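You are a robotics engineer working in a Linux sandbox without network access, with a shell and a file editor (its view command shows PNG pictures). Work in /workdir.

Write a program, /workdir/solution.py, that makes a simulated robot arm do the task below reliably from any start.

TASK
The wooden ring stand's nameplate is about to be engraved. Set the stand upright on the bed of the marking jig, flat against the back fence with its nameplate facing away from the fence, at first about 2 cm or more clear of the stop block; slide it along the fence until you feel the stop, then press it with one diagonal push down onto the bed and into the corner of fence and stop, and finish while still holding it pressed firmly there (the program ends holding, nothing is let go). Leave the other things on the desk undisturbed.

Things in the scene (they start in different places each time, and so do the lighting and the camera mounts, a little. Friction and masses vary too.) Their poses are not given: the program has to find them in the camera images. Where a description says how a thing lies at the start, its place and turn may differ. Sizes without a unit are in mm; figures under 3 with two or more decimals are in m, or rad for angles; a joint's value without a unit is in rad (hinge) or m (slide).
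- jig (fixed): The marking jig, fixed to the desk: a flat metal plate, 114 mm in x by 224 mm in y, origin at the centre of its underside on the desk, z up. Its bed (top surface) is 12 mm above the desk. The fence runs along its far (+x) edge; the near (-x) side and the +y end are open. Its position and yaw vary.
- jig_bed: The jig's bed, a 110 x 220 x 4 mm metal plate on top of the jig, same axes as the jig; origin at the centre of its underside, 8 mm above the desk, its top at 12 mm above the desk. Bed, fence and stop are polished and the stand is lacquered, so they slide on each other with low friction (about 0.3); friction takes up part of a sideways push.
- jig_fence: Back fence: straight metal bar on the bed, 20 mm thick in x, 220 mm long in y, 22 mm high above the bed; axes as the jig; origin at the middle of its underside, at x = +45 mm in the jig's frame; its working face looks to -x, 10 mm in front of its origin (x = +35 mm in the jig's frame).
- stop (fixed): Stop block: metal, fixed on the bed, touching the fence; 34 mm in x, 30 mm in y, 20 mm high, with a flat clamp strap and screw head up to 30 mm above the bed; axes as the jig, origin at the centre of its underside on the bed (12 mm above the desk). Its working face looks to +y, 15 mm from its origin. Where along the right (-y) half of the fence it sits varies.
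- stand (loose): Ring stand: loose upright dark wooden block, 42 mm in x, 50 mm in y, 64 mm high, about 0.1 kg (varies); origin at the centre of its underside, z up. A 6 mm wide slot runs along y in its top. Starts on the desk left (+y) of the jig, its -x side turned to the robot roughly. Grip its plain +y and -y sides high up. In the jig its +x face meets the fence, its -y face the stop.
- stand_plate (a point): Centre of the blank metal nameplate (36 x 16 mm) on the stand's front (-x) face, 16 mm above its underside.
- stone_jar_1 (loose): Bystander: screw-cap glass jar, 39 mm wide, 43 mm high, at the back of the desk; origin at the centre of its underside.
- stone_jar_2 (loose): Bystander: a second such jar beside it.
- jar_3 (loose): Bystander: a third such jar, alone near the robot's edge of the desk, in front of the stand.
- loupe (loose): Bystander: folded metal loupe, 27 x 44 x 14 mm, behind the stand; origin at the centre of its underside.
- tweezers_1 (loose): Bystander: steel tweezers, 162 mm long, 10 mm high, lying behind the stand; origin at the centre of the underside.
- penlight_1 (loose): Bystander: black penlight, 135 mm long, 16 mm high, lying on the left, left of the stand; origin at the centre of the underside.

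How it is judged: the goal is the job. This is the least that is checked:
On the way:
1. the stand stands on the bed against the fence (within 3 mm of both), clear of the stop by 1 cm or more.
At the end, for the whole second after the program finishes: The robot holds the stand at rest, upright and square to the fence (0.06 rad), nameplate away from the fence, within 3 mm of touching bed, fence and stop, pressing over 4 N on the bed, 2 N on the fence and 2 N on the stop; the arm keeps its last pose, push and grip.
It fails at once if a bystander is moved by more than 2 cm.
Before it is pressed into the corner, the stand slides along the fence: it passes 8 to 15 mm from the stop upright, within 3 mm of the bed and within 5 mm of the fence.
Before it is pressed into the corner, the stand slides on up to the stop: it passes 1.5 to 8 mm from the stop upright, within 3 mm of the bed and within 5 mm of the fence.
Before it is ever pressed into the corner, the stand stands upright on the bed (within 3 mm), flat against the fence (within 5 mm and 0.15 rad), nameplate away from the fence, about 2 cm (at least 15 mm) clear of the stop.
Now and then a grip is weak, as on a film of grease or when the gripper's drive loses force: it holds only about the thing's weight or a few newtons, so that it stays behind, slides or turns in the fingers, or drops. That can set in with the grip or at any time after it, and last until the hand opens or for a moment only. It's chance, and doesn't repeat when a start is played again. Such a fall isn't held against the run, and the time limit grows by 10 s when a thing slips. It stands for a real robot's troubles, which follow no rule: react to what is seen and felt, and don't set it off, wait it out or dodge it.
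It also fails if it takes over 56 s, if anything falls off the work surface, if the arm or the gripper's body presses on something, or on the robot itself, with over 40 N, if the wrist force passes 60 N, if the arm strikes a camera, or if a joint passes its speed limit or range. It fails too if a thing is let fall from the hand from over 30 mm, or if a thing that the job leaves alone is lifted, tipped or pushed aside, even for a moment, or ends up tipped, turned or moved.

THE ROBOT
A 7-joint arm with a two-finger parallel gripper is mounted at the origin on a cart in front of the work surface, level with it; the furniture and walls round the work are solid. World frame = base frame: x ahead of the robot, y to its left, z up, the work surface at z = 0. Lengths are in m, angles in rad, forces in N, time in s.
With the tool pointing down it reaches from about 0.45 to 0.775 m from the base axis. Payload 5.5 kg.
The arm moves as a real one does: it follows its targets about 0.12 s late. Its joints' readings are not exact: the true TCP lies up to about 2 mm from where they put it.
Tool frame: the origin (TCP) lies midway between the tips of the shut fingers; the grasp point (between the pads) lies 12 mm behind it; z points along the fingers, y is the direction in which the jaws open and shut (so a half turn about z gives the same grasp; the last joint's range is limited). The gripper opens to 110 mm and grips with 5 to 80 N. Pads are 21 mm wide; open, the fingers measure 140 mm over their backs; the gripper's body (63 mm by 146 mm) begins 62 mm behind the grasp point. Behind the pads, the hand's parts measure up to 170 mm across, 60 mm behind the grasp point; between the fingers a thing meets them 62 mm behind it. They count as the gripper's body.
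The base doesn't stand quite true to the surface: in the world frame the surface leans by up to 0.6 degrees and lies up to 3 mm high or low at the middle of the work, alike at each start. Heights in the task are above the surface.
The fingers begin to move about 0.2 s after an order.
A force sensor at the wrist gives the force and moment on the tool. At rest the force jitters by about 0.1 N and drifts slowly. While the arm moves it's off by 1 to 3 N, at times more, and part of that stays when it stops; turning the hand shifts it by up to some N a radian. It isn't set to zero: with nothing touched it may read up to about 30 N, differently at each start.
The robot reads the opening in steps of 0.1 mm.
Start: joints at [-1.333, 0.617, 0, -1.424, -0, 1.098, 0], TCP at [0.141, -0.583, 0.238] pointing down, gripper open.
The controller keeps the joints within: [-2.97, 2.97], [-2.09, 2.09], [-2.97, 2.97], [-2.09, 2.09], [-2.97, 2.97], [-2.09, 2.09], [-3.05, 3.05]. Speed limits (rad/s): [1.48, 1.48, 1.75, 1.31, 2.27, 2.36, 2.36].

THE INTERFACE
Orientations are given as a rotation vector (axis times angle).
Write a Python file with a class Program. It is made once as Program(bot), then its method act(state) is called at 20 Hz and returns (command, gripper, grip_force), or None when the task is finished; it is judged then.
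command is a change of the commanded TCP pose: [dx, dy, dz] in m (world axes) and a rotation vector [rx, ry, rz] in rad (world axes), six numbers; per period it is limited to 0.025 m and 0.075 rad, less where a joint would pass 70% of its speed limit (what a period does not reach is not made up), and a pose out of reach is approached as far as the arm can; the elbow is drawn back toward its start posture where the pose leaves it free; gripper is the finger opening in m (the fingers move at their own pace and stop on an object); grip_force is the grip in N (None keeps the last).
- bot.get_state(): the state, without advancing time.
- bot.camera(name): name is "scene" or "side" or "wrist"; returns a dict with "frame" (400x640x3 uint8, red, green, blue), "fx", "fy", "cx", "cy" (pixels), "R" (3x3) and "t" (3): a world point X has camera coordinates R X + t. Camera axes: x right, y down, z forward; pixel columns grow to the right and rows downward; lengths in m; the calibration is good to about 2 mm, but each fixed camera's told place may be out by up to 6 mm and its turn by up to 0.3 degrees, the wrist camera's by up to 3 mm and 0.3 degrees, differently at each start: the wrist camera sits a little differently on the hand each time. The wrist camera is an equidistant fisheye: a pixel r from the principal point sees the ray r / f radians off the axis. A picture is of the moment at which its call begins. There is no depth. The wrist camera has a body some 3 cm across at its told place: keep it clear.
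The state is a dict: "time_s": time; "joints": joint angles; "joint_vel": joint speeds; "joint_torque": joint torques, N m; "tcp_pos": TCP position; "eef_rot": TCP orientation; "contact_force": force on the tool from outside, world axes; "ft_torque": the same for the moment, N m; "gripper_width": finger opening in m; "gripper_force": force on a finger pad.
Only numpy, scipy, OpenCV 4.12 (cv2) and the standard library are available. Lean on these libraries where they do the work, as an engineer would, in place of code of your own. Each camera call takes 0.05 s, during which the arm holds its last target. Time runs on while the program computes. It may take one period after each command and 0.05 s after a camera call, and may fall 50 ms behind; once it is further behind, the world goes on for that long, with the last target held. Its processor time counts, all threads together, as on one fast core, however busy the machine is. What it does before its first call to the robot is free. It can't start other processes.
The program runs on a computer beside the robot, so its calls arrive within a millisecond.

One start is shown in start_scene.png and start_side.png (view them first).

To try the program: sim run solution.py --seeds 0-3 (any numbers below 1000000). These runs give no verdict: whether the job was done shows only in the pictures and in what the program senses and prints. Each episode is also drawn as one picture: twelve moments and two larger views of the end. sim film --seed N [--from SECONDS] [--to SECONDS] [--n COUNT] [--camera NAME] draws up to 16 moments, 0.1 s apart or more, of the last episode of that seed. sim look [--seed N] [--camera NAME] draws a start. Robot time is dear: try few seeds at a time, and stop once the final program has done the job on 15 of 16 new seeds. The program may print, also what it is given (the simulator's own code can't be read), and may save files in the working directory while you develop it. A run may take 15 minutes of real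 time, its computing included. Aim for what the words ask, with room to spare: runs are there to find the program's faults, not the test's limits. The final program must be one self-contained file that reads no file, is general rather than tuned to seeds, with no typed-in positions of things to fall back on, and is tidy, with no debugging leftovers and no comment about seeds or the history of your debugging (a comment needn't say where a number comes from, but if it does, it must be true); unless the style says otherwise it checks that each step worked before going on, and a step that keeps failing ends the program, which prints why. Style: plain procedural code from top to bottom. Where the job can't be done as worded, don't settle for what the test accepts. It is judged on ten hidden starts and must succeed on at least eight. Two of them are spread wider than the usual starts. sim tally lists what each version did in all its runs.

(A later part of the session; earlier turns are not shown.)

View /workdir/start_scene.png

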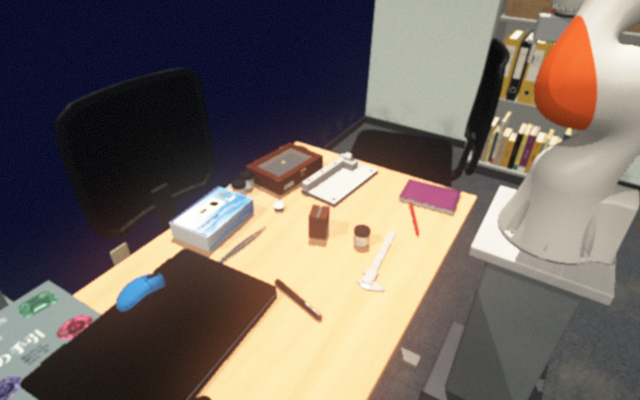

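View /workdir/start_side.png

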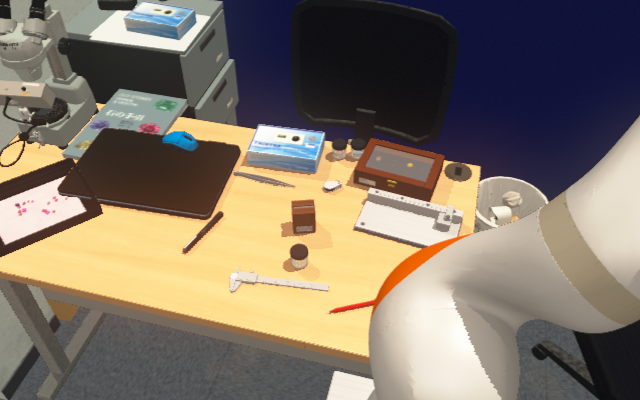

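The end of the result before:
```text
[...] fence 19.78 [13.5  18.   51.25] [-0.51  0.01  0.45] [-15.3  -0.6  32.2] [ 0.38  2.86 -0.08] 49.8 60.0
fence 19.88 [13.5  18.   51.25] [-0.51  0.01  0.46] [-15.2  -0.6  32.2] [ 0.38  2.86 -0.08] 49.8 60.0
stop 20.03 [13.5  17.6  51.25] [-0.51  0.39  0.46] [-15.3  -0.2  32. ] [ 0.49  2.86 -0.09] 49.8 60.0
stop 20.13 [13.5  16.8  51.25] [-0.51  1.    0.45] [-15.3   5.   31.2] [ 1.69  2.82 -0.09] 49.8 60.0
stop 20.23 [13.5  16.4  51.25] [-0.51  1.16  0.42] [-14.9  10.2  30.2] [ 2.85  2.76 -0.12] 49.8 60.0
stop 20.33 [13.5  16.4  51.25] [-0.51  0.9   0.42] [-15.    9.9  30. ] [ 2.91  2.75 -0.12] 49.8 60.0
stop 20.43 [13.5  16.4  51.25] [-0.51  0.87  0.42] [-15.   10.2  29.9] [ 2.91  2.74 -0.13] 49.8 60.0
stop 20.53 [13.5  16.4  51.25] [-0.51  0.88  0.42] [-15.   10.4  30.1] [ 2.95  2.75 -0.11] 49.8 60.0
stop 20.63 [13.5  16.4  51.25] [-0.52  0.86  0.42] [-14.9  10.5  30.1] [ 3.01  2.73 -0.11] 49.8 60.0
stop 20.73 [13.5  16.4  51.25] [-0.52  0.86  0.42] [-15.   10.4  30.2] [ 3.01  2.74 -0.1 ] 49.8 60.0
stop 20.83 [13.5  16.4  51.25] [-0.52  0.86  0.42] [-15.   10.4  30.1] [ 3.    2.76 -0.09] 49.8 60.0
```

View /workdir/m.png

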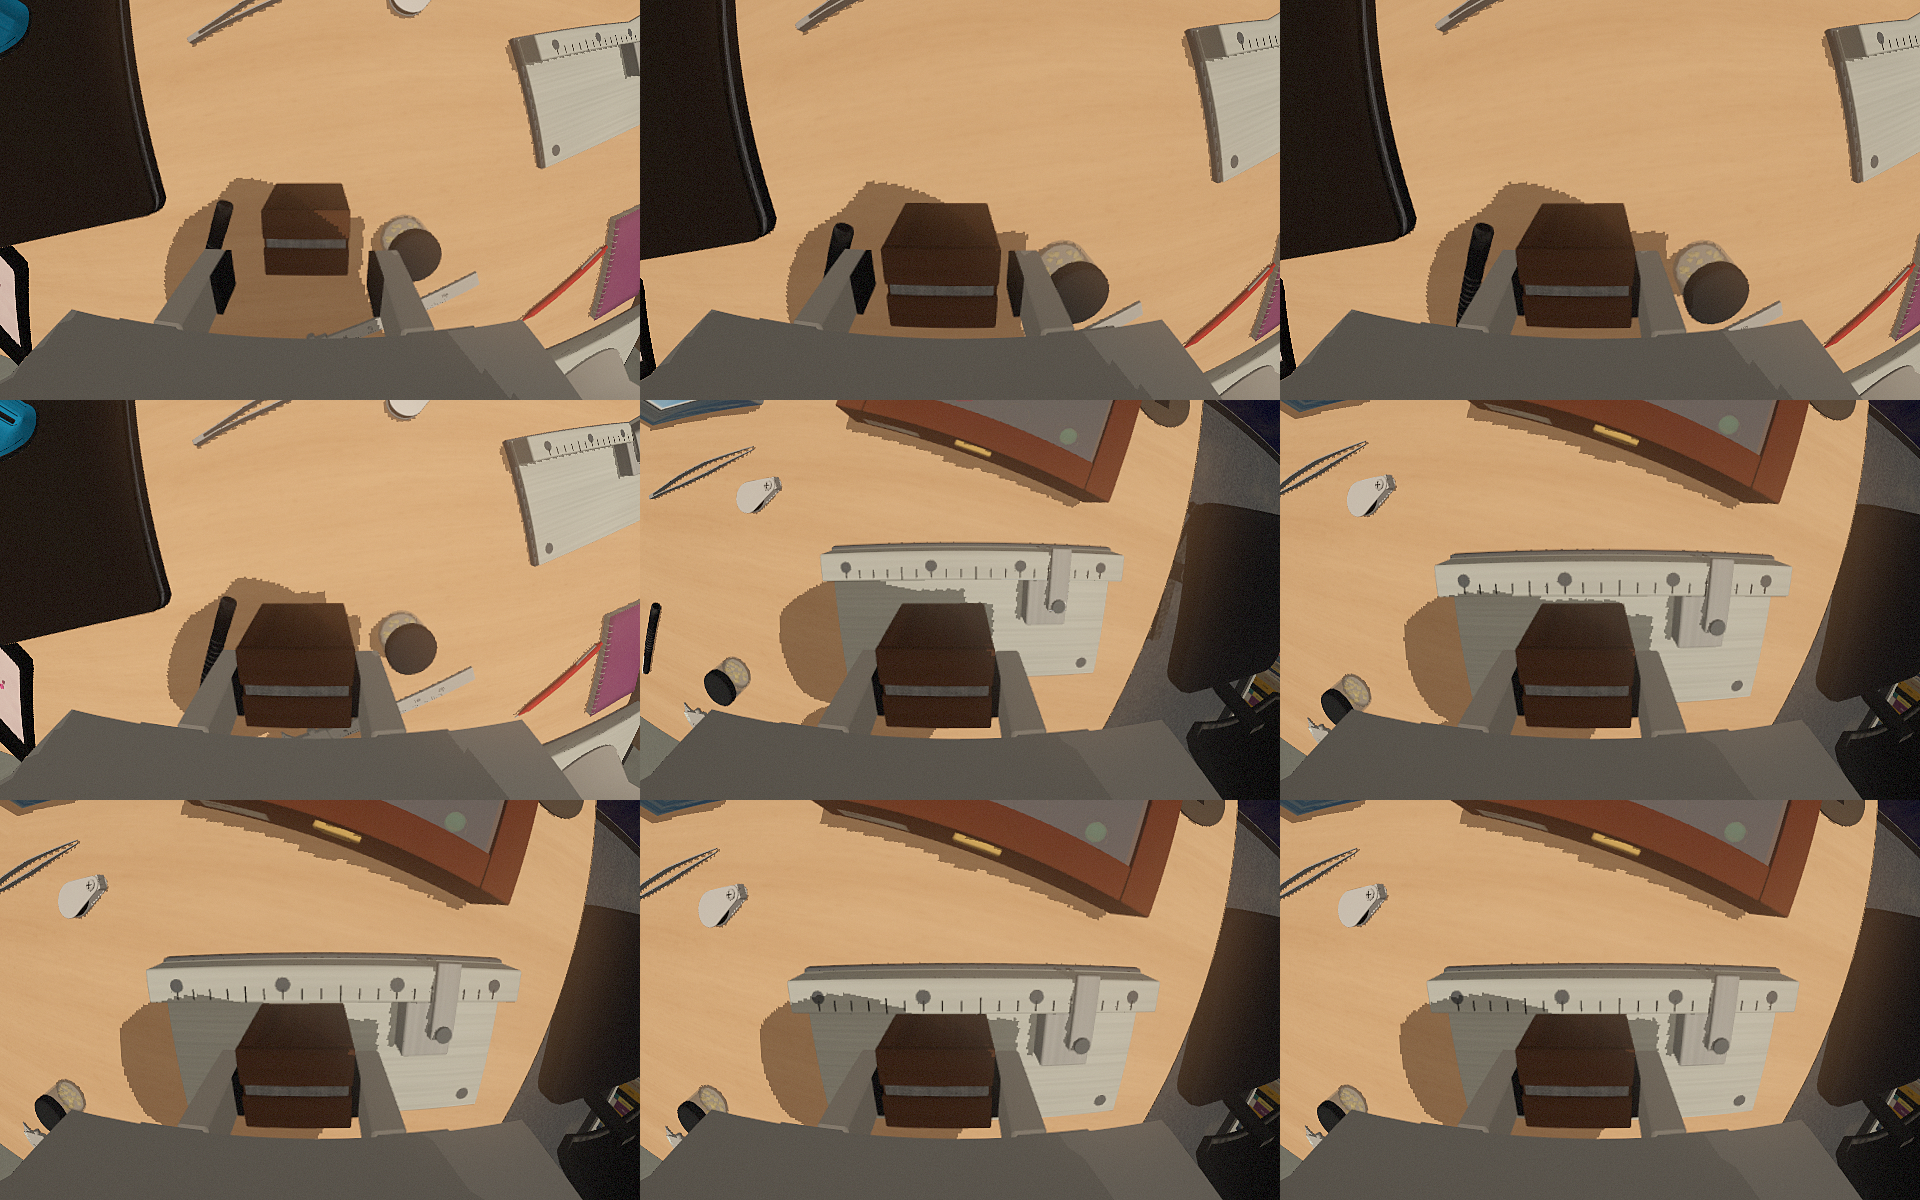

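```bash
cd /workdir; cat > solution.py <<'E'
"""Set the ring stand on the marking jig, slide it along the fence to the stop and press it into the corner.

The fixed cameras give rough places, the wrist camera exact ones; bed, fence and stop are then found by touch.
Steps that take time are generators that yield one command per period. job() at the bottom is the whole plan.
Lengths are in m. A pose is (position, Rotation); a box is (centre, half sizes) in its thing's frame.
"""
from types import SimpleNamespace

import cv2
import numpy as np
from scipy.optimize import least_squares
from scipy.spatial.transform import Rotation

# The things
BED_Z = 0.012
FENCE_X = 0.035
JIG_BOXES = [((0, 0, 0.004), (0.057, 0.112, 0.004)),
             ((0, 0, 0.010), (0.055, 0.110, 0.002)),
             ((0.045, 0, 0.023), (0.010, 0.110, 0.011))]
SCREW_X, SCREW_Z = 0.018, 0.042  # the stop's screw head in the jig's frame
SCREW_TO_FACE = 0.021            # from the screw head to the stop's working face, along y
STAND = np.array([0.042, 0.050, 0.064])
STAND_BOXES = [((0, 0, STAND[2] / 2), STAND / 2)]
SLOT = 0.006
PLATE_Z = 0.016

# The moves
PERIOD = 0.05
SWING_Z = 0.34    # clears the chair back beside the start pose
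LOOK_Z = 0.16
GRIP_Z = 0.042    # fingertips above the stand's underside: they pass over the stop's screw
CARRY_Z = 0.060   # the stand's underside above the desk: it passes over the jars
FENCE_GAP, STOP_GAP, BED_GAP = 0.008, 0.030, 0.005  # where the search by touch begins
OPEN, SHUT = 0.070, 0.030
LOOSE_GRIP, CARRY_GRIP, PRESS_GRIP = 5, 25, 60
ATTEMPTS = 4

# The touch. Pushes are forces of the hand on the jig along INTO_CORNER: on the fence, the stop and the bed.
INTO_CORNER = np.array([1, -1, -1])
FENCE, STOP, BED = 0, 1, 2
STIFFNESS = np.array([20e3, 13e3, 45e3])  # N/m, of arm and grip together
LIGHT_PUSH = np.array([3.0, 3.0, 4.0])
FIRM_PUSH = np.array([10.0, 10.0, 16.0])


class StepFailed(Exception):
    """A step did not work; the message says why."""


def require(condition, why):
    if not condition:
        raise StepFailed(why)


# ---------------------------------------------------------------- geometry

def turn(yaw):
    return Rotation.from_rotvec([0, 0, yaw])


def yaw_of(rot):
    x_axis = rot.apply([1, 0, 0])
    return np.arctan2(x_axis[1], x_axis[0])


def wrap(angle, around, period):
    return around + (angle - around + period / 2) % period - period / 2


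def place(pose, points):
    return np.asarray(points) @ pose[1].as_matrix().T + pose[0]


def grid(centre, half_x, half_y, pitch):
    x, y = np.meshgrid(*(np.arange(-half, half + pitch / 2, pitch) for half in (half_x, half_y)), indexing="ij")
    return np.dstack([x, y, 0 * x]) + centre


def peak(score, points):
    at = np.unravel_index(np.argmax(score), score.shape)
    return score[at], points[at]


# ---------------------------------------------------------------- pictures

def look(bot, name):
    """Take a picture and add colour features. The ratios hardly change in shadow; the plain ones place edges truly."""
    view = dict(bot.camera(name))
    red, green, blue = cv2.split(cv2.GaussianBlur(view["frame"].astype(np.float32), (0, 0), 0.8) + 2)
    view.update(warmth=np.log(red / blue), redness=np.log(red / green), light=np.log((red + green + blue) / 3),
                green=green / 100, yellow=(red - blue) / 100,
                fisheye=name == "wrist", eye=-view["R"].T @ view["t"])
    return view


def project(view, points):
    p = points @ view["R"].T + view["t"]
    if view["fisheye"]:
        off_axis = np.maximum(np.hypot(p[..., 0], p[..., 1]), 1e-9)
        scale = np.arctan2(off_axis, p[..., 2]) / off_axis
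    else:
        scale = 1 / p[..., 2]
    return p[..., :2] * scale[..., None] * [view["fx"], view["fy"]] + [view["cx"], view["cy"]]


def sample(image, pixels):
    return cv2.remap(image, pixels.astype(np.float32), None, cv2.INTER_LINEAR, borderMode=cv2.BORDER_REPLICATE)


def seen_at(view, feature, points):
    """A colour feature at a two-dimensional array of world points."""
    return sample(view[feature], project(view, points))


def work_area(z):
    """A 5 mm grid in front of the robot, and which of its points are about within reach."""
    points = grid([0.55, 0.1, z], 0.30, 0.55, 0.005)
    radius = np.hypot(points[..., 0], points[..., 1])
    return points, (radius > 0.40) & (radius < 0.82)


def desk_colour(view, feature):
    """The desk is the commonest bright, warm thing in the work area."""
    points, reachable = work_area(0.0)
    desk = reachable & (seen_at(view, "warmth", points) > 0.2) & (seen_at(view, "light", points) > np.log(70))
    require(desk.any(), "the desk is not in the picture")
    return np.median(seen_at(view, feature, points)[desk])


def wood_at(view, points):
    """From 0 to 1: how much redder than the desk, as the stand's dark wood is."""
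    return np.clip((seen_at(view, "redness", points) - desk_colour(view, "redness")) / 0.2, 0, 1)


def spot_jig(views):
    """Rough pose of the jig: a bright grey rectangle of its size with something else round it."""
    points, reachable = work_area(BED_Z)
    metal = np.mean([(np.abs(seen_at(view, "warmth", points)) < 0.6 * desk_colour(view, "warmth"))
                     & (seen_at(view, "light", points) > np.log(110)) for view in views], axis=0)
    found = []
    for yaw in np.arange(-0.8, 0.81, 0.08):
        local = np.abs(grid([0, 0, 0], 0.16, 0.16, 0.005) @ turn(yaw).as_matrix())
        outside = (local - JIG_BOXES[0][1])[..., :2].max(axis=2)
        inner, ring = outside < 0, (outside > 0.005) & (outside < 0.03)
        score = cv2.filter2D(metal, -1, inner / inner.sum() - ring / ring.sum())
        found.append((*peak(score * reachable, points), yaw))
    score, point, yaw = max(found, key=lambda f: f[0])
    require(score > 0.3, "the fixed cameras do not show the jig")
    return point * [1, 1, 0], turn(yaw)


def spot_stand(views):
    """Rough place of the stand: a small patch of dark wood at the same spot in all views."""
    points, reachable = work_area(0.035)
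    radius = np.linalg.norm(grid([0, 0, 0], 0.08, 0.08, 0.005), axis=2)
    core, ring = radius < 0.02, (radius > 0.045) & (radius < 0.08)
    scores = [cv2.filter2D(wood_at(view, points), -1, core / core.sum() - 2 * ring / ring.sum()) for view in views]
    score, point = peak(np.min(scores, axis=0) * reachable, points)
    require(score > 0.15, "the stand is not to be seen")
    return point * [1, 1, 0]


def spot_slot(view, near):
    """Rough pose of the upright stand, up to a half turn: the grey slot between the wooden halves of its top."""
    points = grid(near + [0, 0, STAND[2]], 0.075, 0.075, 0.0015)
    wood = wood_at(view, points)
    found = []
    for yaw in np.arange(-np.pi / 2, np.pi / 2, np.pi / 24):
        local = np.abs(grid([0, 0, 0], 0.036, 0.036, 0.0015) @ turn(yaw).as_matrix())
        top = np.all(local < STAND / 2, axis=2)
        slot = top & (local[..., 0] < SLOT / 2)
        halves = top & ~slot
        score = cv2.filter2D(wood, -1, halves / halves.sum() - slot / slot.sum(), borderType=cv2.BORDER_CONSTANT)
        found.append((*peak(score, points), yaw))
    score, point, yaw = max(found, key=lambda f: f[0])
    require(score > 0.5, "the stand's top is not to be seen: it may have fallen over")
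    return point - [0, 0, STAND[2]], turn(yaw)


def outline(view, pose, boxes):
    """Points on the outline of a set of boxes (in the thing's frame) and their outward normals in the picture."""
    eye = pose[1].inv().apply(view["eye"] - pose[0])
    points, normals = [], []
    for box in boxes:
        centre, half = np.array(box)
        middle = project(view, place(pose, centre))
        for along in np.flatnonzero(half > 0.008):
            across = [(along + 1) % 3, (along + 2) % 3]
            for sides in ((1, 1), (1, -1), (-1, 1), (-1, -1)):
                if np.sum(sides * (eye - centre)[across] > half[across]) != 1:
                    continue  # an edge is on the outline when just one of its two faces is seen
                edge = np.tile(centre, (int(half[along] / 0.002), 1))
                edge[:, along] += np.linspace(-1, 1, len(edge)) * (half[along] - 0.003)
                edge[:, across] += sides * half[across]
                pixels = project(view, place(pose, edge))
                normal = np.gradient(pixels, axis=0)[:, ::-1] * [1, -1]
                normal *= np.sign(np.sum(normal * (pixels - middle), axis=1, keepdims=True))
                free = np.ones(len(edge), bool)
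                for other in boxes:
                    if other is not box:  # the line of sight must miss the other boxes
                        slabs = (other[0] + np.outer([-1, 1], other[1]) - eye)[:, None] / (edge - eye)
                        free &= slabs.min(axis=0).max(axis=1) > slabs.max(axis=0).min(axis=1)
                points.append(edge[free])
                normals.append((normal / np.linalg.norm(normal, axis=1, keepdims=True))[free])
    return np.vstack(points), np.vstack(normals)


def find_edges(image, pixels, normals, reach):
    """Where the image rises most steeply along each normal, within reach pixels, and how steeply."""
    offsets = np.arange(-reach - 1, reach + 1.1, 0.5)
    lines = pixels[:, None] + offsets[:, None] * normals[:, None]
    aside = normals[:, None, ::-1] * [1, -1]
    profile = np.mean([sample(image, lines + k * aside) for k in (-1.5, 0, 1.5)], axis=0)
    slope = profile[:, 4:] - profile[:, :-4]
    steepest = slope.max(axis=1)
    near_best = np.abs(np.arange(slope.shape[1]) - slope.argmax(axis=1)[:, None]) < 5
    weight = np.maximum(slope - 0.6 * steepest[:, None], 1e-9) * near_best
    shift = weight @ offsets[2:-2] / weight.sum(axis=1)
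    return pixels + shift[:, None] * normals, steepest


def fit_outline(view, pose, boxes, passes):
    """Shift and yaw a pose until its outline lies on the edges seen. Each pass is an image that rises outward at
    the outline, and a reach in pixels. Returns the pose and the share of the outline that lies on an edge."""
    def moved(x):
        return pose[0] + x[:3] * 0.001, turn(x[3] * 0.01) * pose[1]

    def misfit(x):
        return np.sum((project(view, place(moved(x), points)) - edges) * normals, axis=1)[clear]

    for image, reach in passes:
        points, normals = outline(view, pose, boxes)
        edges, steepness = find_edges(image, project(view, place(pose, points)), normals, reach)
        clear = steepness > 0.06
        if clear.sum() < 12:
            return pose, 0.0
        result = least_squares(misfit, np.zeros(4), loss="cauchy", f_scale=reach / 4, max_nfev=12)
        pose = moved(result.x)
    return pose, np.sum(np.abs(result.fun) < 1.2) / len(points)


def fit_jig(view, pose):
    passes = [(view["warmth"], 20), (view["warmth"], 10), (view["warmth"], 5), (view["yellow"], 2)]
    pose, share = fit_outline(view, pose, JIG_BOXES, passes)
    require(share > 0.6 and abs(pose[0][2]) < 0.015, "the jig's outline does not fit the picture")
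    return pose


def fit_stand(view, pose):
    passes = [(-view["redness"], 8), (-view["redness"], 4), (view["green"], 2), (view["green"], 2)]
    pose, share = fit_outline(view, pose, STAND_BOXES, passes)
    require(share > 0.55 and abs(pose[0][2]) < 0.03, "the stand's outline does not fit the picture")
    return pose


def find_stop(view, jig):
    """The y of the stop's working face in the jig's frame, from the dark round screw head on top of the stop."""
    centres = grid([SCREW_X, -0.05, SCREW_Z], 0.003, 0.06, 0.001).reshape(-1, 3)
    angles = np.linspace(0, 2 * np.pi, 16, endpoint=False)
    spokes = np.column_stack([np.cos(angles), np.sin(angles), 0 * angles])
    head, strap = (seen_at(view, "light", place(jig, centres[:, None] + r * spokes)) for r in (0.003, 0.0065))
    score, centre = peak(np.percentile(strap - head, 25, axis=1), centres)
    require(score > 0.12, "the stop is not to be seen")
    return centre[1] + SCREW_TO_FACE


def plate_on_back(view, stand):
    """Whether the nameplate shows on what is taken for the stand's +x face, which the camera must see."""
    patch = grid([0, 0, 0], 0.004, 0.012, 0.002)[..., ::-1] + [STAND[0] / 2, 0, PLATE_Z]
    return wood_at(view, place(stand, patch)).mean() < 0.2


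def slot_row(view, pixels):
    """The picture row of the slot of the held stand, looked for near the given pixels; nan if it is not there."""
    downward = np.tile([0.0, 1.0], (len(pixels), 1))
    sides = [find_edges(sign * view["redness"], pixels, downward, 16) for sign in (-1, 1)]
    rows = [np.median(edges[:, 1]) for edges, _ in sides]
    clear = min(np.median(steepness) for _, steepness in sides) > 0.06
    return np.mean(rows) if clear and 4 < rows[1] - rows[0] < 18 else np.nan


# ---------------------------------------------------------------- the arm

def step(arm, pos, yaw):
    """Command a TCP place and a yaw for one period. The hand points down, with the camera on the yaw's +x side."""
    rot = turn(yaw) * Rotation.from_rotvec([0, np.pi, 0])
    yield np.r_[pos - arm.pos, (rot * arm.rot.inv()).as_rotvec()], arm.opening, arm.grip
    arm.pos, arm.yaw, arm.rot, arm.state = pos, yaw, rot, arm.bot.get_state()
    if arm.holding and arm.state["gripper_width"] < STAND[1] - 0.004:
        arm.holding = False
        raise StepFailed("the stand slipped out of the fingers")


def wait(arm, seconds):
    for _ in range(round(seconds / PERIOD)):
        yield from step(arm, arm.pos, arm.yaw)


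def mean_force(arm, seconds):
    forces = []
    for _ in range(round(seconds / PERIOD)):
        yield from wait(arm, PERIOD)
        forces.append(arm.state["contact_force"])
    return np.mean(forces, axis=0)


def move(arm, goal, yaw, speed, settle=True):
    """Move smoothly, on an arc about the base, at no more than the given speed. Fails on a knock."""
    start, end = (np.array([np.hypot(p[0], p[1]), np.arctan2(p[1], p[0]), p[2], a])
                  for p, a in ((arm.pos, arm.yaw), (goal, yaw)))
    length = np.linalg.norm((end - start)[:3] * [1, max(start[0], end[0]), 1])
    count = int(max(1.5 * length / speed, 1.5 * abs(yaw - arm.yaw) / 1.1, 0.4) / PERIOD)
    free_force = arm.state["contact_force"]
    for s in np.arange(1, count + 1) / count:
        radius, azimuth, z, heading = start + (end - start) * s * s * (3 - 2 * s)
        yield from step(arm, np.array([radius * np.cos(azimuth), radius * np.sin(azimuth), z]), heading)
        require(np.linalg.norm(arm.state["contact_force"] - free_force) < 25, "the hand ran into something")
    if settle:
        yield from wait(arm, 0.3)
        require(np.linalg.norm(arm.state["tcp_pos"] - arm.pos) < 0.003, "the arm did not reach its target")


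def check_grip(arm):
    """Fails if the fingers have lost force or the stand has moved in them since it was gripped."""
    require(arm.state["gripper_force"] > CARRY_GRIP / 2, "the grip has lost its force")
    shift = slot_row(look(arm.bot, "wrist"), arm.slot_pixels) - arm.slot_row
    require(abs(shift) < 1.5, "the stand has shifted in the fingers")


def push_of(arm, jig):
    return jig[1].inv().apply(arm.free_force - arm.state["contact_force"]) * INTO_CORNER


def servo(arm, jig, wanted, advance=0.0):
    """One period of force control toward the wanted pushes (nan: none), plus an advance toward the corner."""
    travel = 0.2 * np.nan_to_num(wanted - push_of(arm, jig)) / STIFFNESS + advance
    yield from step(arm, arm.pos + jig[1].apply(travel * INTO_CORNER), arm.yaw)


def feel_for(arm, jig, axis, gap, wanted):
    """Advance over about the given gap until the bed, fence or stop is felt, keeping the wanted pushes on the
    others; then ease to a light push on it too, which is noted in wanted."""
    name = ("fence", "stop", "bed")[axis]
    direction = np.eye(3)[axis]
    start = arm.pos
    periods = 0
    while push_of(arm, jig)[axis] < 2.0 + 0.4 * np.nansum(wanted):  # well over what friction explains
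        left = gap - jig[1].inv().apply(arm.pos - start) @ (direction * INTO_CORNER)
        require(left > -0.007, f"the {name} was not felt where it was seen")
        speed = 0.012 if left > 0.006 else 0.003 if axis == BED else 0.004
        yield from servo(arm, jig, wanted, direction * speed * PERIOD)
        periods += 1
        if periods % 10 == 0:
            check_grip(arm)
    left = gap - jig[1].inv().apply(arm.state["tcp_pos"] - start) @ (direction * INTO_CORNER)
    require(left < 0.007, f"something is in the way to the {name}")
    wanted[axis] = LIGHT_PUSH[axis]
    lead = max(jig[1].inv().apply(arm.pos - arm.state["tcp_pos"]) @ (direction * INTO_CORNER), 0)
    yield from servo(arm, jig, np.full(3, np.nan), -direction * max(lead - wanted[axis] / STIFFNESS[axis], 0))
    yield from wait(arm, 0.15)
    for _ in range(10):
        yield from servo(arm, jig, wanted)
    check_grip(arm)


# ---------------------------------------------------------------- the steps

def viewpoint(point, yaw, back):
    """The TCP place, a little back from a thing, from which the wrist camera sees it clear of the fingers."""
    pos = point * [1, 1, 0] + turn(yaw).apply([-back, 0, 0])
    radius = np.linalg.norm(pos)
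    return pos * np.clip(radius, 0.46, 0.75) / radius + [0, 0, LOOK_Z]


def measure_jig(arm, jig):
    """Returns the jig's pose and the y of the stop's working face. Another viewpoint moves the arm's shadow."""
    yaw = yaw_of(jig[1])
    for aside in (0, -0.05, 0.05):
        yield from move(arm, viewpoint(place(jig, [0, aside, 0]), yaw, 0.03), yaw, 0.3)
        view = look(arm.bot, "wrist")
        try:
            fitted = fit_jig(view, jig)
            return fitted, find_stop(view, fitted)
        except StepFailed as why:
            print(f"looking again: {why}")
    raise StepFailed("the jig and its stop could not be measured")


def measure_stand(arm, near):
    """Returns the stand's pose, and leaves the open hand lined up over it."""
    yield from move(arm, viewpoint(near, 0, 0.01), 0, 0.35)
    view = look(arm.bot, "wrist")
    stand = fit_stand(view, spot_slot(view, near))
    for _ in range(2):
        yaw = wrap(yaw_of(stand[1]), np.arctan2(near[1], near[0]), 2 * np.pi)
        yield from move(arm, stand[0] + [0, 0, STAND[2] + 0.03], yaw, 0.25)
        view = look(arm.bot, "wrist")
        stand = fit_stand(view, stand)
        if not plate_on_back(view, stand):
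            return stand
        stand = stand[0], turn(np.pi) * stand[1]
    raise StepFailed("it is not clear which face has the nameplate")


def pick_up(arm, stand):
    """Grip the stand, try the grip with a short lift, and raise it to carrying height."""
    yaw = wrap(yaw_of(stand[1]), arm.yaw, 2 * np.pi)
    arm.resting_place = stand[0] + [0, 0, GRIP_Z]
    yield from move(arm, arm.resting_place, yaw, 0.12)
    arm.opening, arm.grip = SHUT, CARRY_GRIP
    yield from wait(arm, 0.5)
    require(abs(arm.state["gripper_width"] - STAND[1]) < 0.002, "the fingers did not close on the stand's sides")
    arm.holding = True
    view = look(arm.bot, "wrist")
    arm.slot_pixels = project(view, place(stand, [[0, y, STAND[2]] for y in np.linspace(-0.015, 0.015, 15)]))
    arm.slot_row = slot_row(view, arm.slot_pixels)
    yield from move(arm, arm.resting_place + [0, 0, 0.008], yaw, 0.05)
    check_grip(arm)
    yield from move(arm, arm.pos * [1, 1, 0] + [0, 0, CARRY_Z + GRIP_Z], yaw, 0.15, settle=False)


def carry_to_jig(arm, jig, stop_y):
    """Bring the stand to just above the bed, square to the fence and clear of fence and stop."""
    yaw = yaw_of(jig[1])
    spot = place(jig, [FENCE_X - FENCE_GAP - STAND[0] / 2, stop_y + STOP_GAP + STAND[1] / 2, BED_Z + GRIP_Z])
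    yield from move(arm, np.r_[spot[:2], arm.pos[2]], yaw, 0.3)
    arm.resting_place = spot
    check_grip(arm)
    yield from move(arm, spot + [0, 0, BED_GAP], yaw, 0.1)
    check_grip(arm)


def slide_to_stop(arm, jig):
    """Set the stand on the bed, bring it against the fence, and slide it along both until the stop is felt."""
    arm.grip = PRESS_GRIP
    arm.free_force = yield from mean_force(arm, 0.3)
    wanted = np.full(3, np.nan)
    yield from feel_for(arm, jig, BED, BED_GAP, wanted)
    arm.resting_place = arm.state["tcp_pos"]
    yield from feel_for(arm, jig, FENCE, FENCE_GAP, wanted)
    yield from feel_for(arm, jig, STOP, STOP_GAP, wanted)


def press_into_corner(arm, jig):
    """One diagonal push; then see that it holds with the arm still."""
    start = arm.state["tcp_pos"]
    for share in np.minimum(np.arange(1, 31) / 15, 1):
        yield from servo(arm, jig, LIGHT_PUSH + share * (FIRM_PUSH - LIGHT_PUSH))
        require(np.linalg.norm(arm.state["tcp_pos"] - start) < 0.002, "the stand gives way in the fingers")
    yield from wait(arm, 0.5)
    check_grip(arm)
    yield from wait(arm, PERIOD)
    push = push_of(arm, jig)
    require(np.all(push > 0.75 * FIRM_PUSH), "the push does not hold")
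    print("holding: {:.1f} N toward the fence, {:.1f} N toward the stop, {:.1f} N down".format(*push))


def let_go(arm):
    """After a failed step: stand a held stand on desk or bed, open the hand and rise."""
    yield from step(arm, arm.state["tcp_pos"], arm.yaw)
    if arm.holding:
        arm.grip = LOOSE_GRIP  # it can then slide and right itself in the fingers as it lands
        try:
            yield from wait(arm, 0.25)
            yield from move(arm, arm.resting_place, arm.yaw, 0.05)
        except StepFailed as why:
            print(f"while setting the stand down: {why}")
    arm.holding, arm.opening = False, OPEN
    yield from step(arm, arm.state["tcp_pos"], arm.yaw)
    yield from wait(arm, 0.4)
    yield from move(arm, arm.pos * [1, 1, 0] + [0, 0, LOOK_Z], arm.yaw, 0.25)


def job(bot):
    state = bot.get_state()
    rot = Rotation.from_rotvec(state["eef_rot"])
    arm = SimpleNamespace(bot=bot, state=state, pos=state["tcp_pos"], rot=rot, yaw=yaw_of(turn(np.pi) * rot),
                          opening=OPEN, grip=CARRY_GRIP, holding=False)
    try:
        views = [look(bot, "side"), look(bot, "scene")]
        jig, near = spot_jig(views), spot_stand(views)
        yield from move(arm, arm.pos * [1, 1, 0] + [0, 0, SWING_Z], arm.yaw, 0.3, settle=False)
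        yield from move(arm, viewpoint(jig[0], 0, 0) * [1, 1, 0] + [0, 0, SWING_Z], yaw_of(jig[1]), 0.45, settle=False)
        jig, stop_y = yield from measure_jig(arm, jig)
        for attempt in range(ATTEMPTS):
            try:
                if attempt > 0:
                    near = spot_stand([look(bot, "wrist")])
                stand = yield from measure_stand(arm, near)
                yield from pick_up(arm, stand)
                yield from carry_to_jig(arm, jig, stop_y)
                yield from slide_to_stop(arm, jig)
                yield from press_into_corner(arm, jig)
                return
            except StepFailed as why:
                print(f"attempt {attempt + 1} failed at {arm.state['time_s']:.1f} s: {why}")
                yield from let_go(arm)
        print(f"giving up after {ATTEMPTS} attempts")
    except StepFailed as why:
        print(f"giving up: {why}")


class Program:
    def __init__(self, bot):
        self.commands = job(bot)

    def act(self, state):
        return next(self.commands, None)
E
cat > hook.py <<'E'


import pickle as _pk, sys as _sys
_LOG=[];_PICS=[];_ID=[]
_look=look
def look(bot,name):
    v=_look(bot,name)
    if not _ID: _ID.append(int(abs(v['t'][0])*1e6)); print('id',_ID[0])
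    _PICS.append((bot.get_state()['time_s'],name,{k:v[k] for k in ('frame','fx','fy','cx','cy','R','t')})); return v
_sr=slot_row;_ROWS=[]
def slot_row(v,p):
    r=_sr(v,p);_ROWS.append(round(float(r),1));return r
_fo=fit_outline
def fit_outline(*a,**k):
    p,s=_fo(*a,**k);print('fit',(p[0]*1000).round(1),round(yaw_of(p[1]),3),round(s,2));return p,s
_step=step
def step(arm,*a,**k):
    try: yield from _step(arm,*a,**k)
    finally: _LOG.append((arm.pos,arm.state,getattr(arm,'free_force',None)))
_ff=feel_for
def feel_for(arm,jig,axis,gap,w):
    p=arm.state['tcp_pos'];_ID[1:]=[jig]
    yield from _ff(arm,jig,axis,gap,w)
    print('felt',axis,'t',round(arm.state['time_s'],1),(jig[1].inv().apply(arm.state['tcp_pos']-p)*1000).round(1),push_of(arm,jig).round(1))
class Program:
    def __init__(s,bot): s.c=job(bot)
    def act(s,st):
        c=next(s.c,None)
        if c is None:
            print('rows',_ROWS)
            _pk.dump((_ID,_LOG,_PICS),open('/workdir/data/r_%d.pkl'%_ID[0],'wb'))
        return c
E
cat solution.py hook.py > dev.py; sim run dev.py --seeds 0-3
```

```text
seed 0: ran (26.7 s, 0.05 s of it while the program computed)
  peaks (forces smoothed over 0.04 s; joint_speed as a share of its limit): {'wrist_N': 21.47, 'joint_speed': 0.43}
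  printed:
    id 139390
    fit [492.9 106.4  -2.9] -0.241 0.98
    fit [412.7 339.   -4.4] -0.343 1.0
    fit [412.6 339.4  -3.1] -0.34 0.99
    felt 2 t 15.9 [ 0.   0.  -6.9] [ 0.8 -0.6  4.1]
    felt 0 t 18.4 [ 7.2  0.1 -0. ] [2.9 0.9 3.9]
    felt 1 t 23.2 [ -0.1 -30.3  -0.1] [3.2 3.1 3.8]
    holding: 10.4 N toward the fence, 10.6 N toward the stop, 15.9 N down
    rows [289.9, 290.0, 290.0, 290.0, 290.0, 290.0, 290.0, 290.0, 290.0, 290.0, 290.0, 290.1, 290.0, 290.0, 290.0, 290.0, 290.0, 290.0, 290.0, 290.0, 290.0, 290.1]
seed 1: ran (32.85 s)
  peaks (forces smoothed over 0.04 s; joint_speed as a share of its limit): {'wrist_N': 5.79, 'joint_speed': 0.67}
  printed:
    id 129377
    fit [513.5 111.3  -3.6] 0.225 0.98
    fit [423.1 410.4  -3.9] -0.131 0.96
    fit [423.4 410.3  -3.1] -0.131 0.99
    attempt 1 failed at 12.1 s: the stand has shifted in the fingers
    attempt 2 failed at 16.5 s: the stand's top is not to be seen: it may have fallen over
    fit [516.  133.    7.5] 0.233 1.0
    fit [514.8 132.4   6.9] 0.236 1.0
    fit [519.8 129.3   7.9] -2.919 0.99
    attempt 3 failed at 24.1 s: it is not clear which face has the nameplate
    fit [660.2 129.   -4.1] -0.113 0.33
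    attempt 4 failed at 30.3 s: the stand's outline does not fit the picture
    giving up after 4 attempts
    rows [290.5, 290.6, 283.5]
seed 2: ran (27.25 s, 0.05 s of it while the program computed)
  peaks (forces smoothed over 0.04 s; joint_speed as a share of its limit): {'wrist_N': 20.86, 'joint_speed': 0.44}
  printed:
    id 145917
    fit [523.9 170.3  -3.8] -0.207 1.0
    fit [457.6 394.5  -5.6] -0.675 1.0
    fit [457.8 396.6  -4.6] -0.673 1.0
    felt 2 t 16.8 [ 0.   0.  -7.2] [ 1.  -0.6  4.2]
    felt 0 t 19.1 [ 7.   0.1 -0. ] [3.  0.8 4.2]
    felt 1 t 23.8 [  0.  -29.5  -0.1] [3.  3.2 3.6]
    holding: 10.6 N toward the fence, 10.5 N toward the stop, 15.3 N down
    rows [290.5, 290.4, 290.5, 290.5, 290.5, 290.5, 290.5, 290.4, 290.4, 290.4, 290.5, 290.5, 290.5, 290.5, 290.5, 290.5, 290.5, 290.5, 290.5, 290.5, 290.5, 290.5, 290.7]
seed 3: ran (26.5 s, 0.05 s of it while the program computed)
  peaks (forces smoothed over 0.04 s; joint_speed as a share of its limit): {'wrist_N': 21.11, 'joint_speed': 0.48}
  printed:
    id 119575
    fit [509.2 186.6  -2.4] 0.04 1.0
    fit [505.6 382.   -3.9] -0.263 1.0
    fit [506.  381.7  -3.2] -0.257 1.0
    felt 2 t 15.7 [-0.  -0.  -6.7] [ 1.5 -0.7  4.3]
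    felt 0 t 18.1 [ 7.3  0.1 -0. ] [2.9 0.2 4.4]
    felt 1 t 23.1 [ -0.  -30.3  -0.2] [3.2 3.1 3.8]
    holding: 10.3 N toward the fence, 10.7 N toward the stop, 15.9 N down
    rows [290.3, 290.3, 290.3, 290.3, 290.3, 290.3, 290.3, 290.2, 290.2, 290.3, 290.3, 290.3, 290.2, 290.2, 290.3, 290.3, 290.2, 290.2, 290.3, 290.3, 290.3, 290.2]
seed 0 drawn, picture: /workdir/pics/film_14_0.png
seed 1 drawn, picture: /workdir/pics/film_14_1.png
seed 2 drawn, picture: /workdir/pics/film_14_2.png
seed 3 drawn, picture: /workdir/pics/film_14_3.png
4 run
```

```bash
cd /workdir; cat > show.py <<'E'
import pickle,sys,cv2,numpy as np
ID,L,P=pickle.load(open(f'data/r_{sys.argv[1]}.pkl','rb'))
t0=float(sys.argv[2]);t1=float(sys.argv[3]) if len(sys.argv)>3 else 99
I=[]
for t,n,c in P:
    if t0<=t<=t1:
        i=c['frame'][...,::-1].copy();cv2.putText(i,f'{t:.1f}',(5,390),0,1,(0,255,0),2);I.append(i)
I=I[:12]
while len(I)%3:I.append(I[0]*0)
cv2.imwrite('m.png',np.vstack([np.hstack(I[k:k+3]) for k in range(0,len(I),3)]))
if len(sys.argv)>4:
  for p,s,f in L[::int(sys.argv[4])]:
    if t0<=s['time_s']<=t1: print(round(s['time_s'],2),(s['tcp_pos']*1000).round(1),s['contact_force'].round(1),round(s['gripper_width']*1000,1),round(s['gripper_force'],1))
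E
python3 show.py 129377 9 40
```

View /workdir/m.png

View /workdir/pics/film_14_0.png

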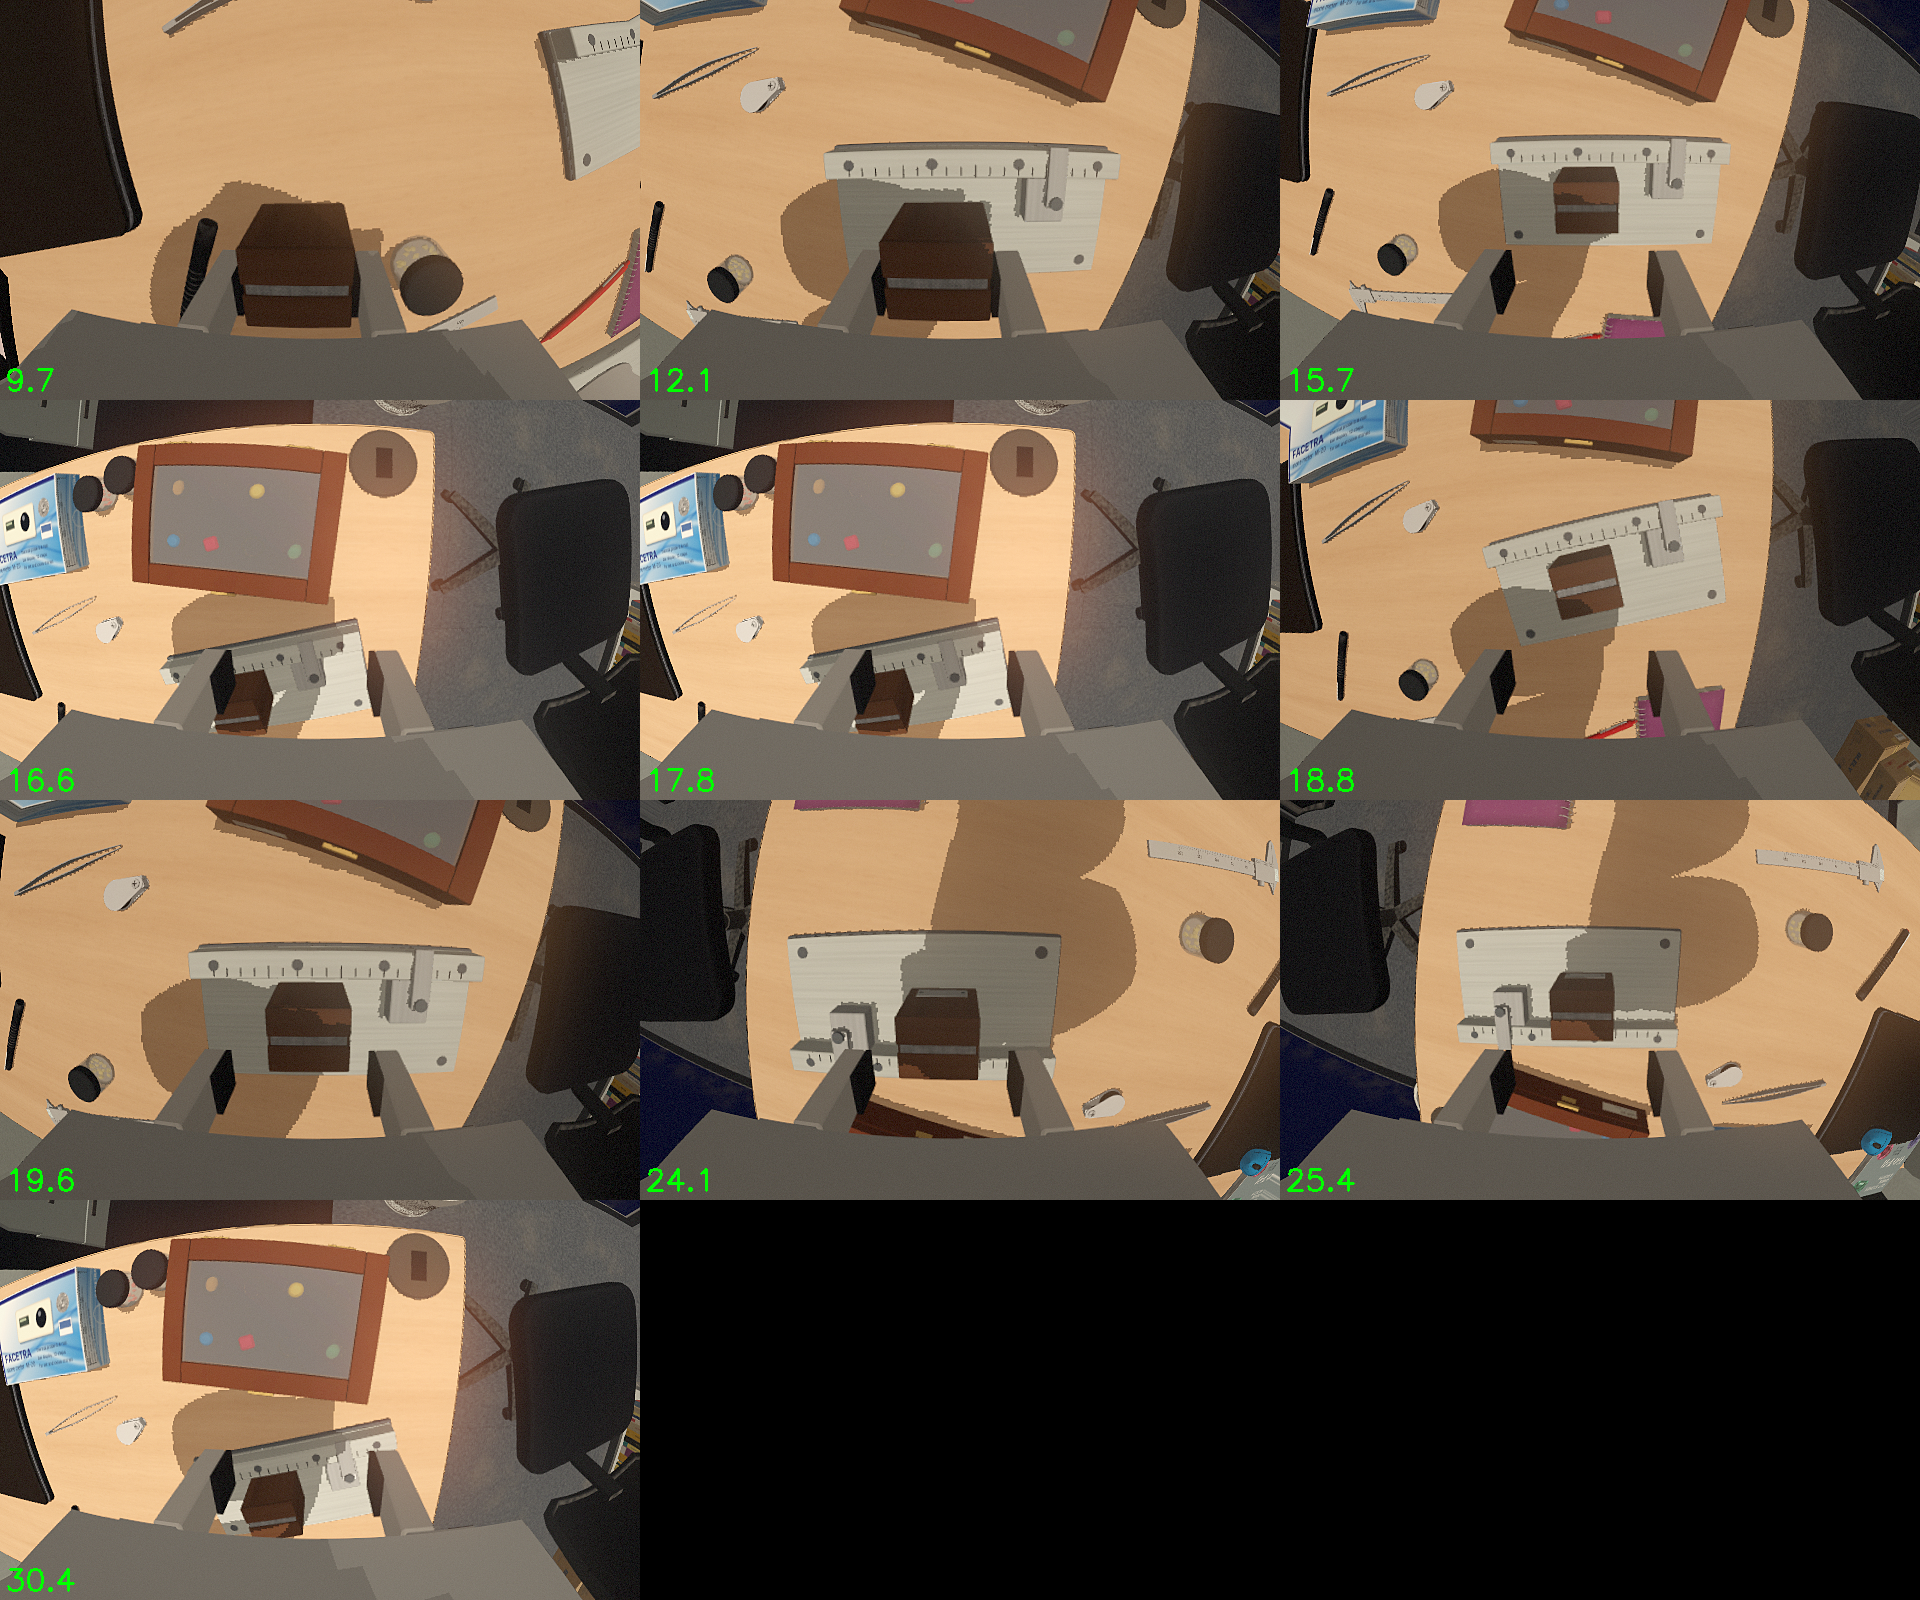

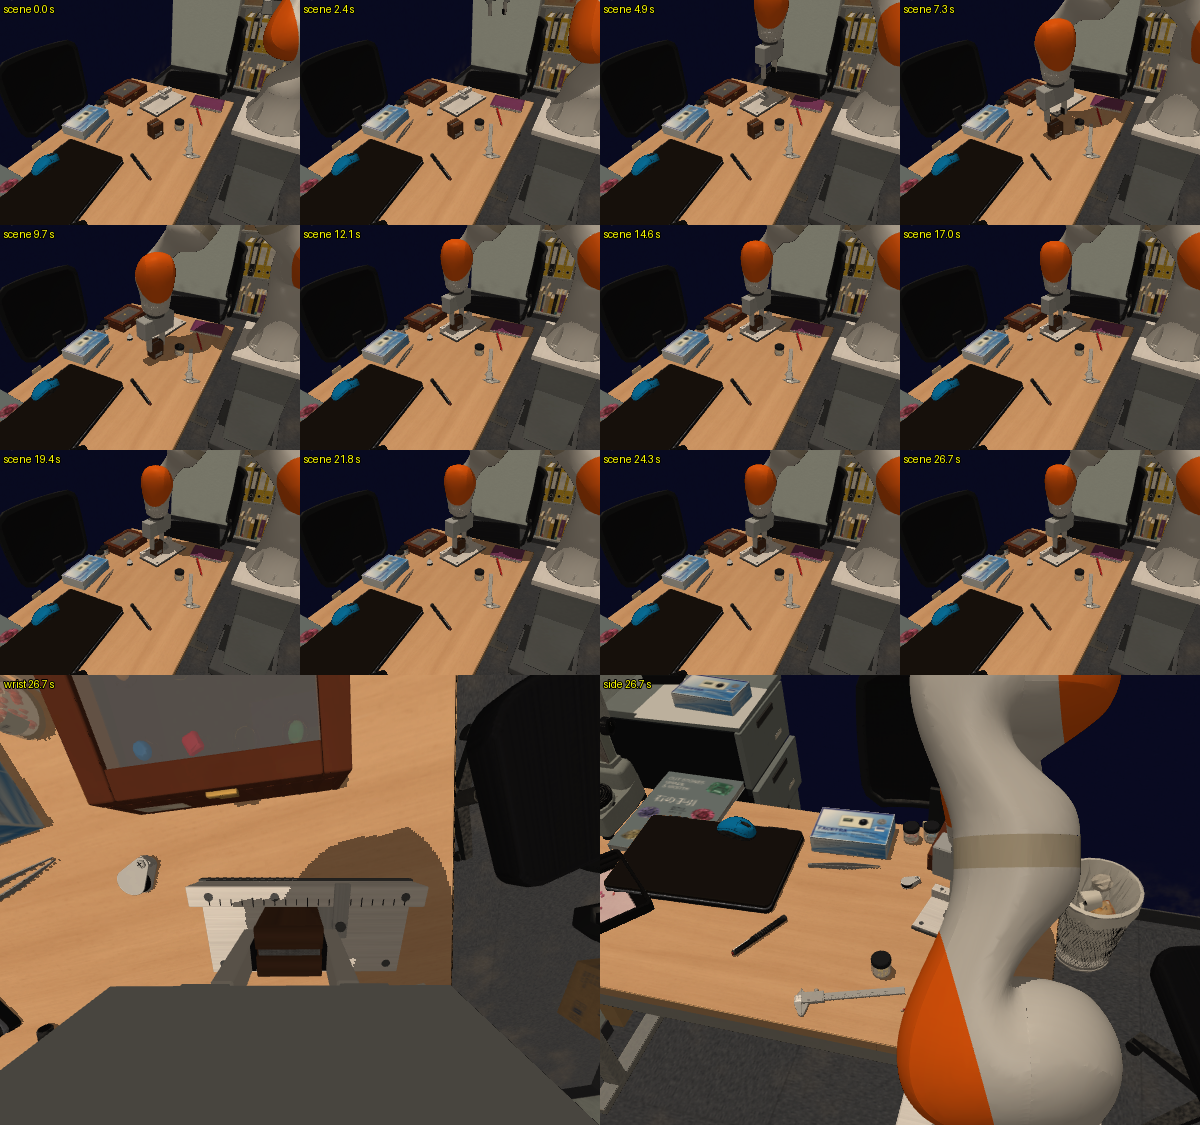

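```bash
cd /workdir; python3 - <<'E'
s=open('solution.py').read()
s=s.replace('''def spot_slot(view, near):''','''def spot_stand_again(view, near):
    """Rough place of the stand in a picture from above: the nearest patch of dark wood of about its size."""
    points = grid(near * [1, 1, 0] + [0, 0, 0.045], 0.25, 0.25, 0.002)
    wood = cv2.blur(wood_at(view, points), (5, 5)) > 0.45
    _, labels, stats, _ = cv2.connectedComponentsWithStats(wood.astype(np.uint8))
    places = [points[labels == i].mean(axis=0) * [1, 1, 0] for i, (_, _, width, height, area) in enumerate(stats)
              if max(width, height) * 0.002 < 0.12 and area * 0.002 ** 2 > 0.5 * STAND[0] * STAND[1]]
    require(places, "the stand is not to be seen")
    return min(places, key=lambda p: np.linalg.norm(p - near))


def spot_slot(view, near):''')
s=s.replace('''    patch = grid([0, 0, 0], 0.004, 0.012, 0.002)[..., ::-1] + [STAND[0] / 2, 0, PLATE_Z]
    return wood_at(view, place(stand, patch)).mean() < 0.2
''','''    patch = grid([0, 0, 0], 0.004, 0.012, 0.002)[..., ::-1] + [STAND[0] / 2, 0, 0]
    plate, above = (place(stand, patch + [0, 0, z]) for z in (PLATE_Z, PLATE_Z + 0.02))
    brighter, redder = (np.median(seen_at(view, f, plate) - seen_at(view, f, above)) for f in ("light", "redness"))
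    return brighter > 0.4 and redder < -0.1
''')
open('solution.py','w').write(s)
E
cat > t5.py <<'E'
from solution import *
import pickle,glob
class B:
    def __init__(s,c): s.c=c
    def camera(s,n): return s.c
def pl(view,stand):
    patch = grid([0, 0, 0], 0.004, 0.012, 0.002)[..., ::-1] + [STAND[0] / 2, 0, 0]
    plate, above = (place(stand, patch + [0, 0, z]) for z in (PLATE_Z, PLATE_Z + 0.02))
    return np.round([np.median(seen_at(view, f, plate) - seen_at(view, f, above)) for f in ("light", "redness")],2)
for f in sorted(glob.glob('data/r_*')):
    ID,L,P=pickle.load(open(f,'rb'));print(f)
    for t,n,c in P:
        if n!='wrist':continue
        v=look(B(c),n)
        if v['eye'][2]<0.22: continue
        s=min(L,key=lambda l:abs(l[1]['time_s']-t))[1]
        if s['gripper_width']<0.06: continue
        try:
            p=spot_stand_again(v,s['tcp_pos']); st=fit_stand(v,spot_slot(v,p))
            y=wrap(yaw_of(st[1]),yaw_of(turn(np.pi)*Rotation.from_rotvec(s['eef_rot'])),np.pi)
            print(round(t,1),p.round(3),st[0].round(3),pl(v,(st[0],turn(y))))
        except StepFailed as e: print(round(t,1),e)
E
python3 t5.py
```

```text
data/r_119575.pkl
5.2 [0.508 0.378 0.   ] [ 0.506  0.386 -0.004] [-0.   -0.03]
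6.4 [0.489 0.386 0.   ] [ 0.506  0.382 -0.004] [-0.   -0.01]
7.2 [0.52  0.378 0.   ] [ 0.506  0.382 -0.003] [-0.01 -0.  ]
data/r_129377.pkl
5.0 the stand is not to be seen
6.7 [0.405 0.414 0.   ] [ 0.423  0.41  -0.004] [0.01 0.  ]
7.5 [0.436 0.41  0.   ] [ 0.423  0.41  -0.003] [ 0.06 -0.01]
15.7 the stand's top is not to be seen: it may have fallen over
16.6 [0.509 0.128 0.   ] [ 0.502  0.137 -0.007] [ 0.03 -0.01]
17.8 [0.509 0.129 0.   ] [ 0.504  0.137 -0.005] [0.02 0.02]
18.8 the stand's top is not to be seen: it may have fallen over
19.6 the stand is not to be seen
24.1 [0.518 0.127 0.   ] [0.52  0.129 0.008] [ 0.62 -0.22]
25.4 the stand is not to be seen
30.4 [0.512 0.134 0.   ] [0.511 0.134 0.004] [ 0.01 -0.01]
data/r_139390.pkl
5.0 the stand's top is not to be seen: it may have fallen over
6.4 [0.426 0.333 0.   ] [ 0.413  0.339 -0.004] [-0.   -0.01]
7.2 [0.426 0.334 0.   ] [ 0.413  0.339 -0.003] [-0.  0.]
data/r_145917.pkl
5.2 [0.463 0.387 0.   ] [ 0.457  0.4   -0.006] [ 0.02 -0.03]
6.5 [0.459 0.393 0.   ] [ 0.458  0.395 -0.006] [ 0.02 -0.05]
7.8 [0.469 0.387 0.   ] [ 0.458  0.397 -0.005] [-0.02 -0.  ]
```

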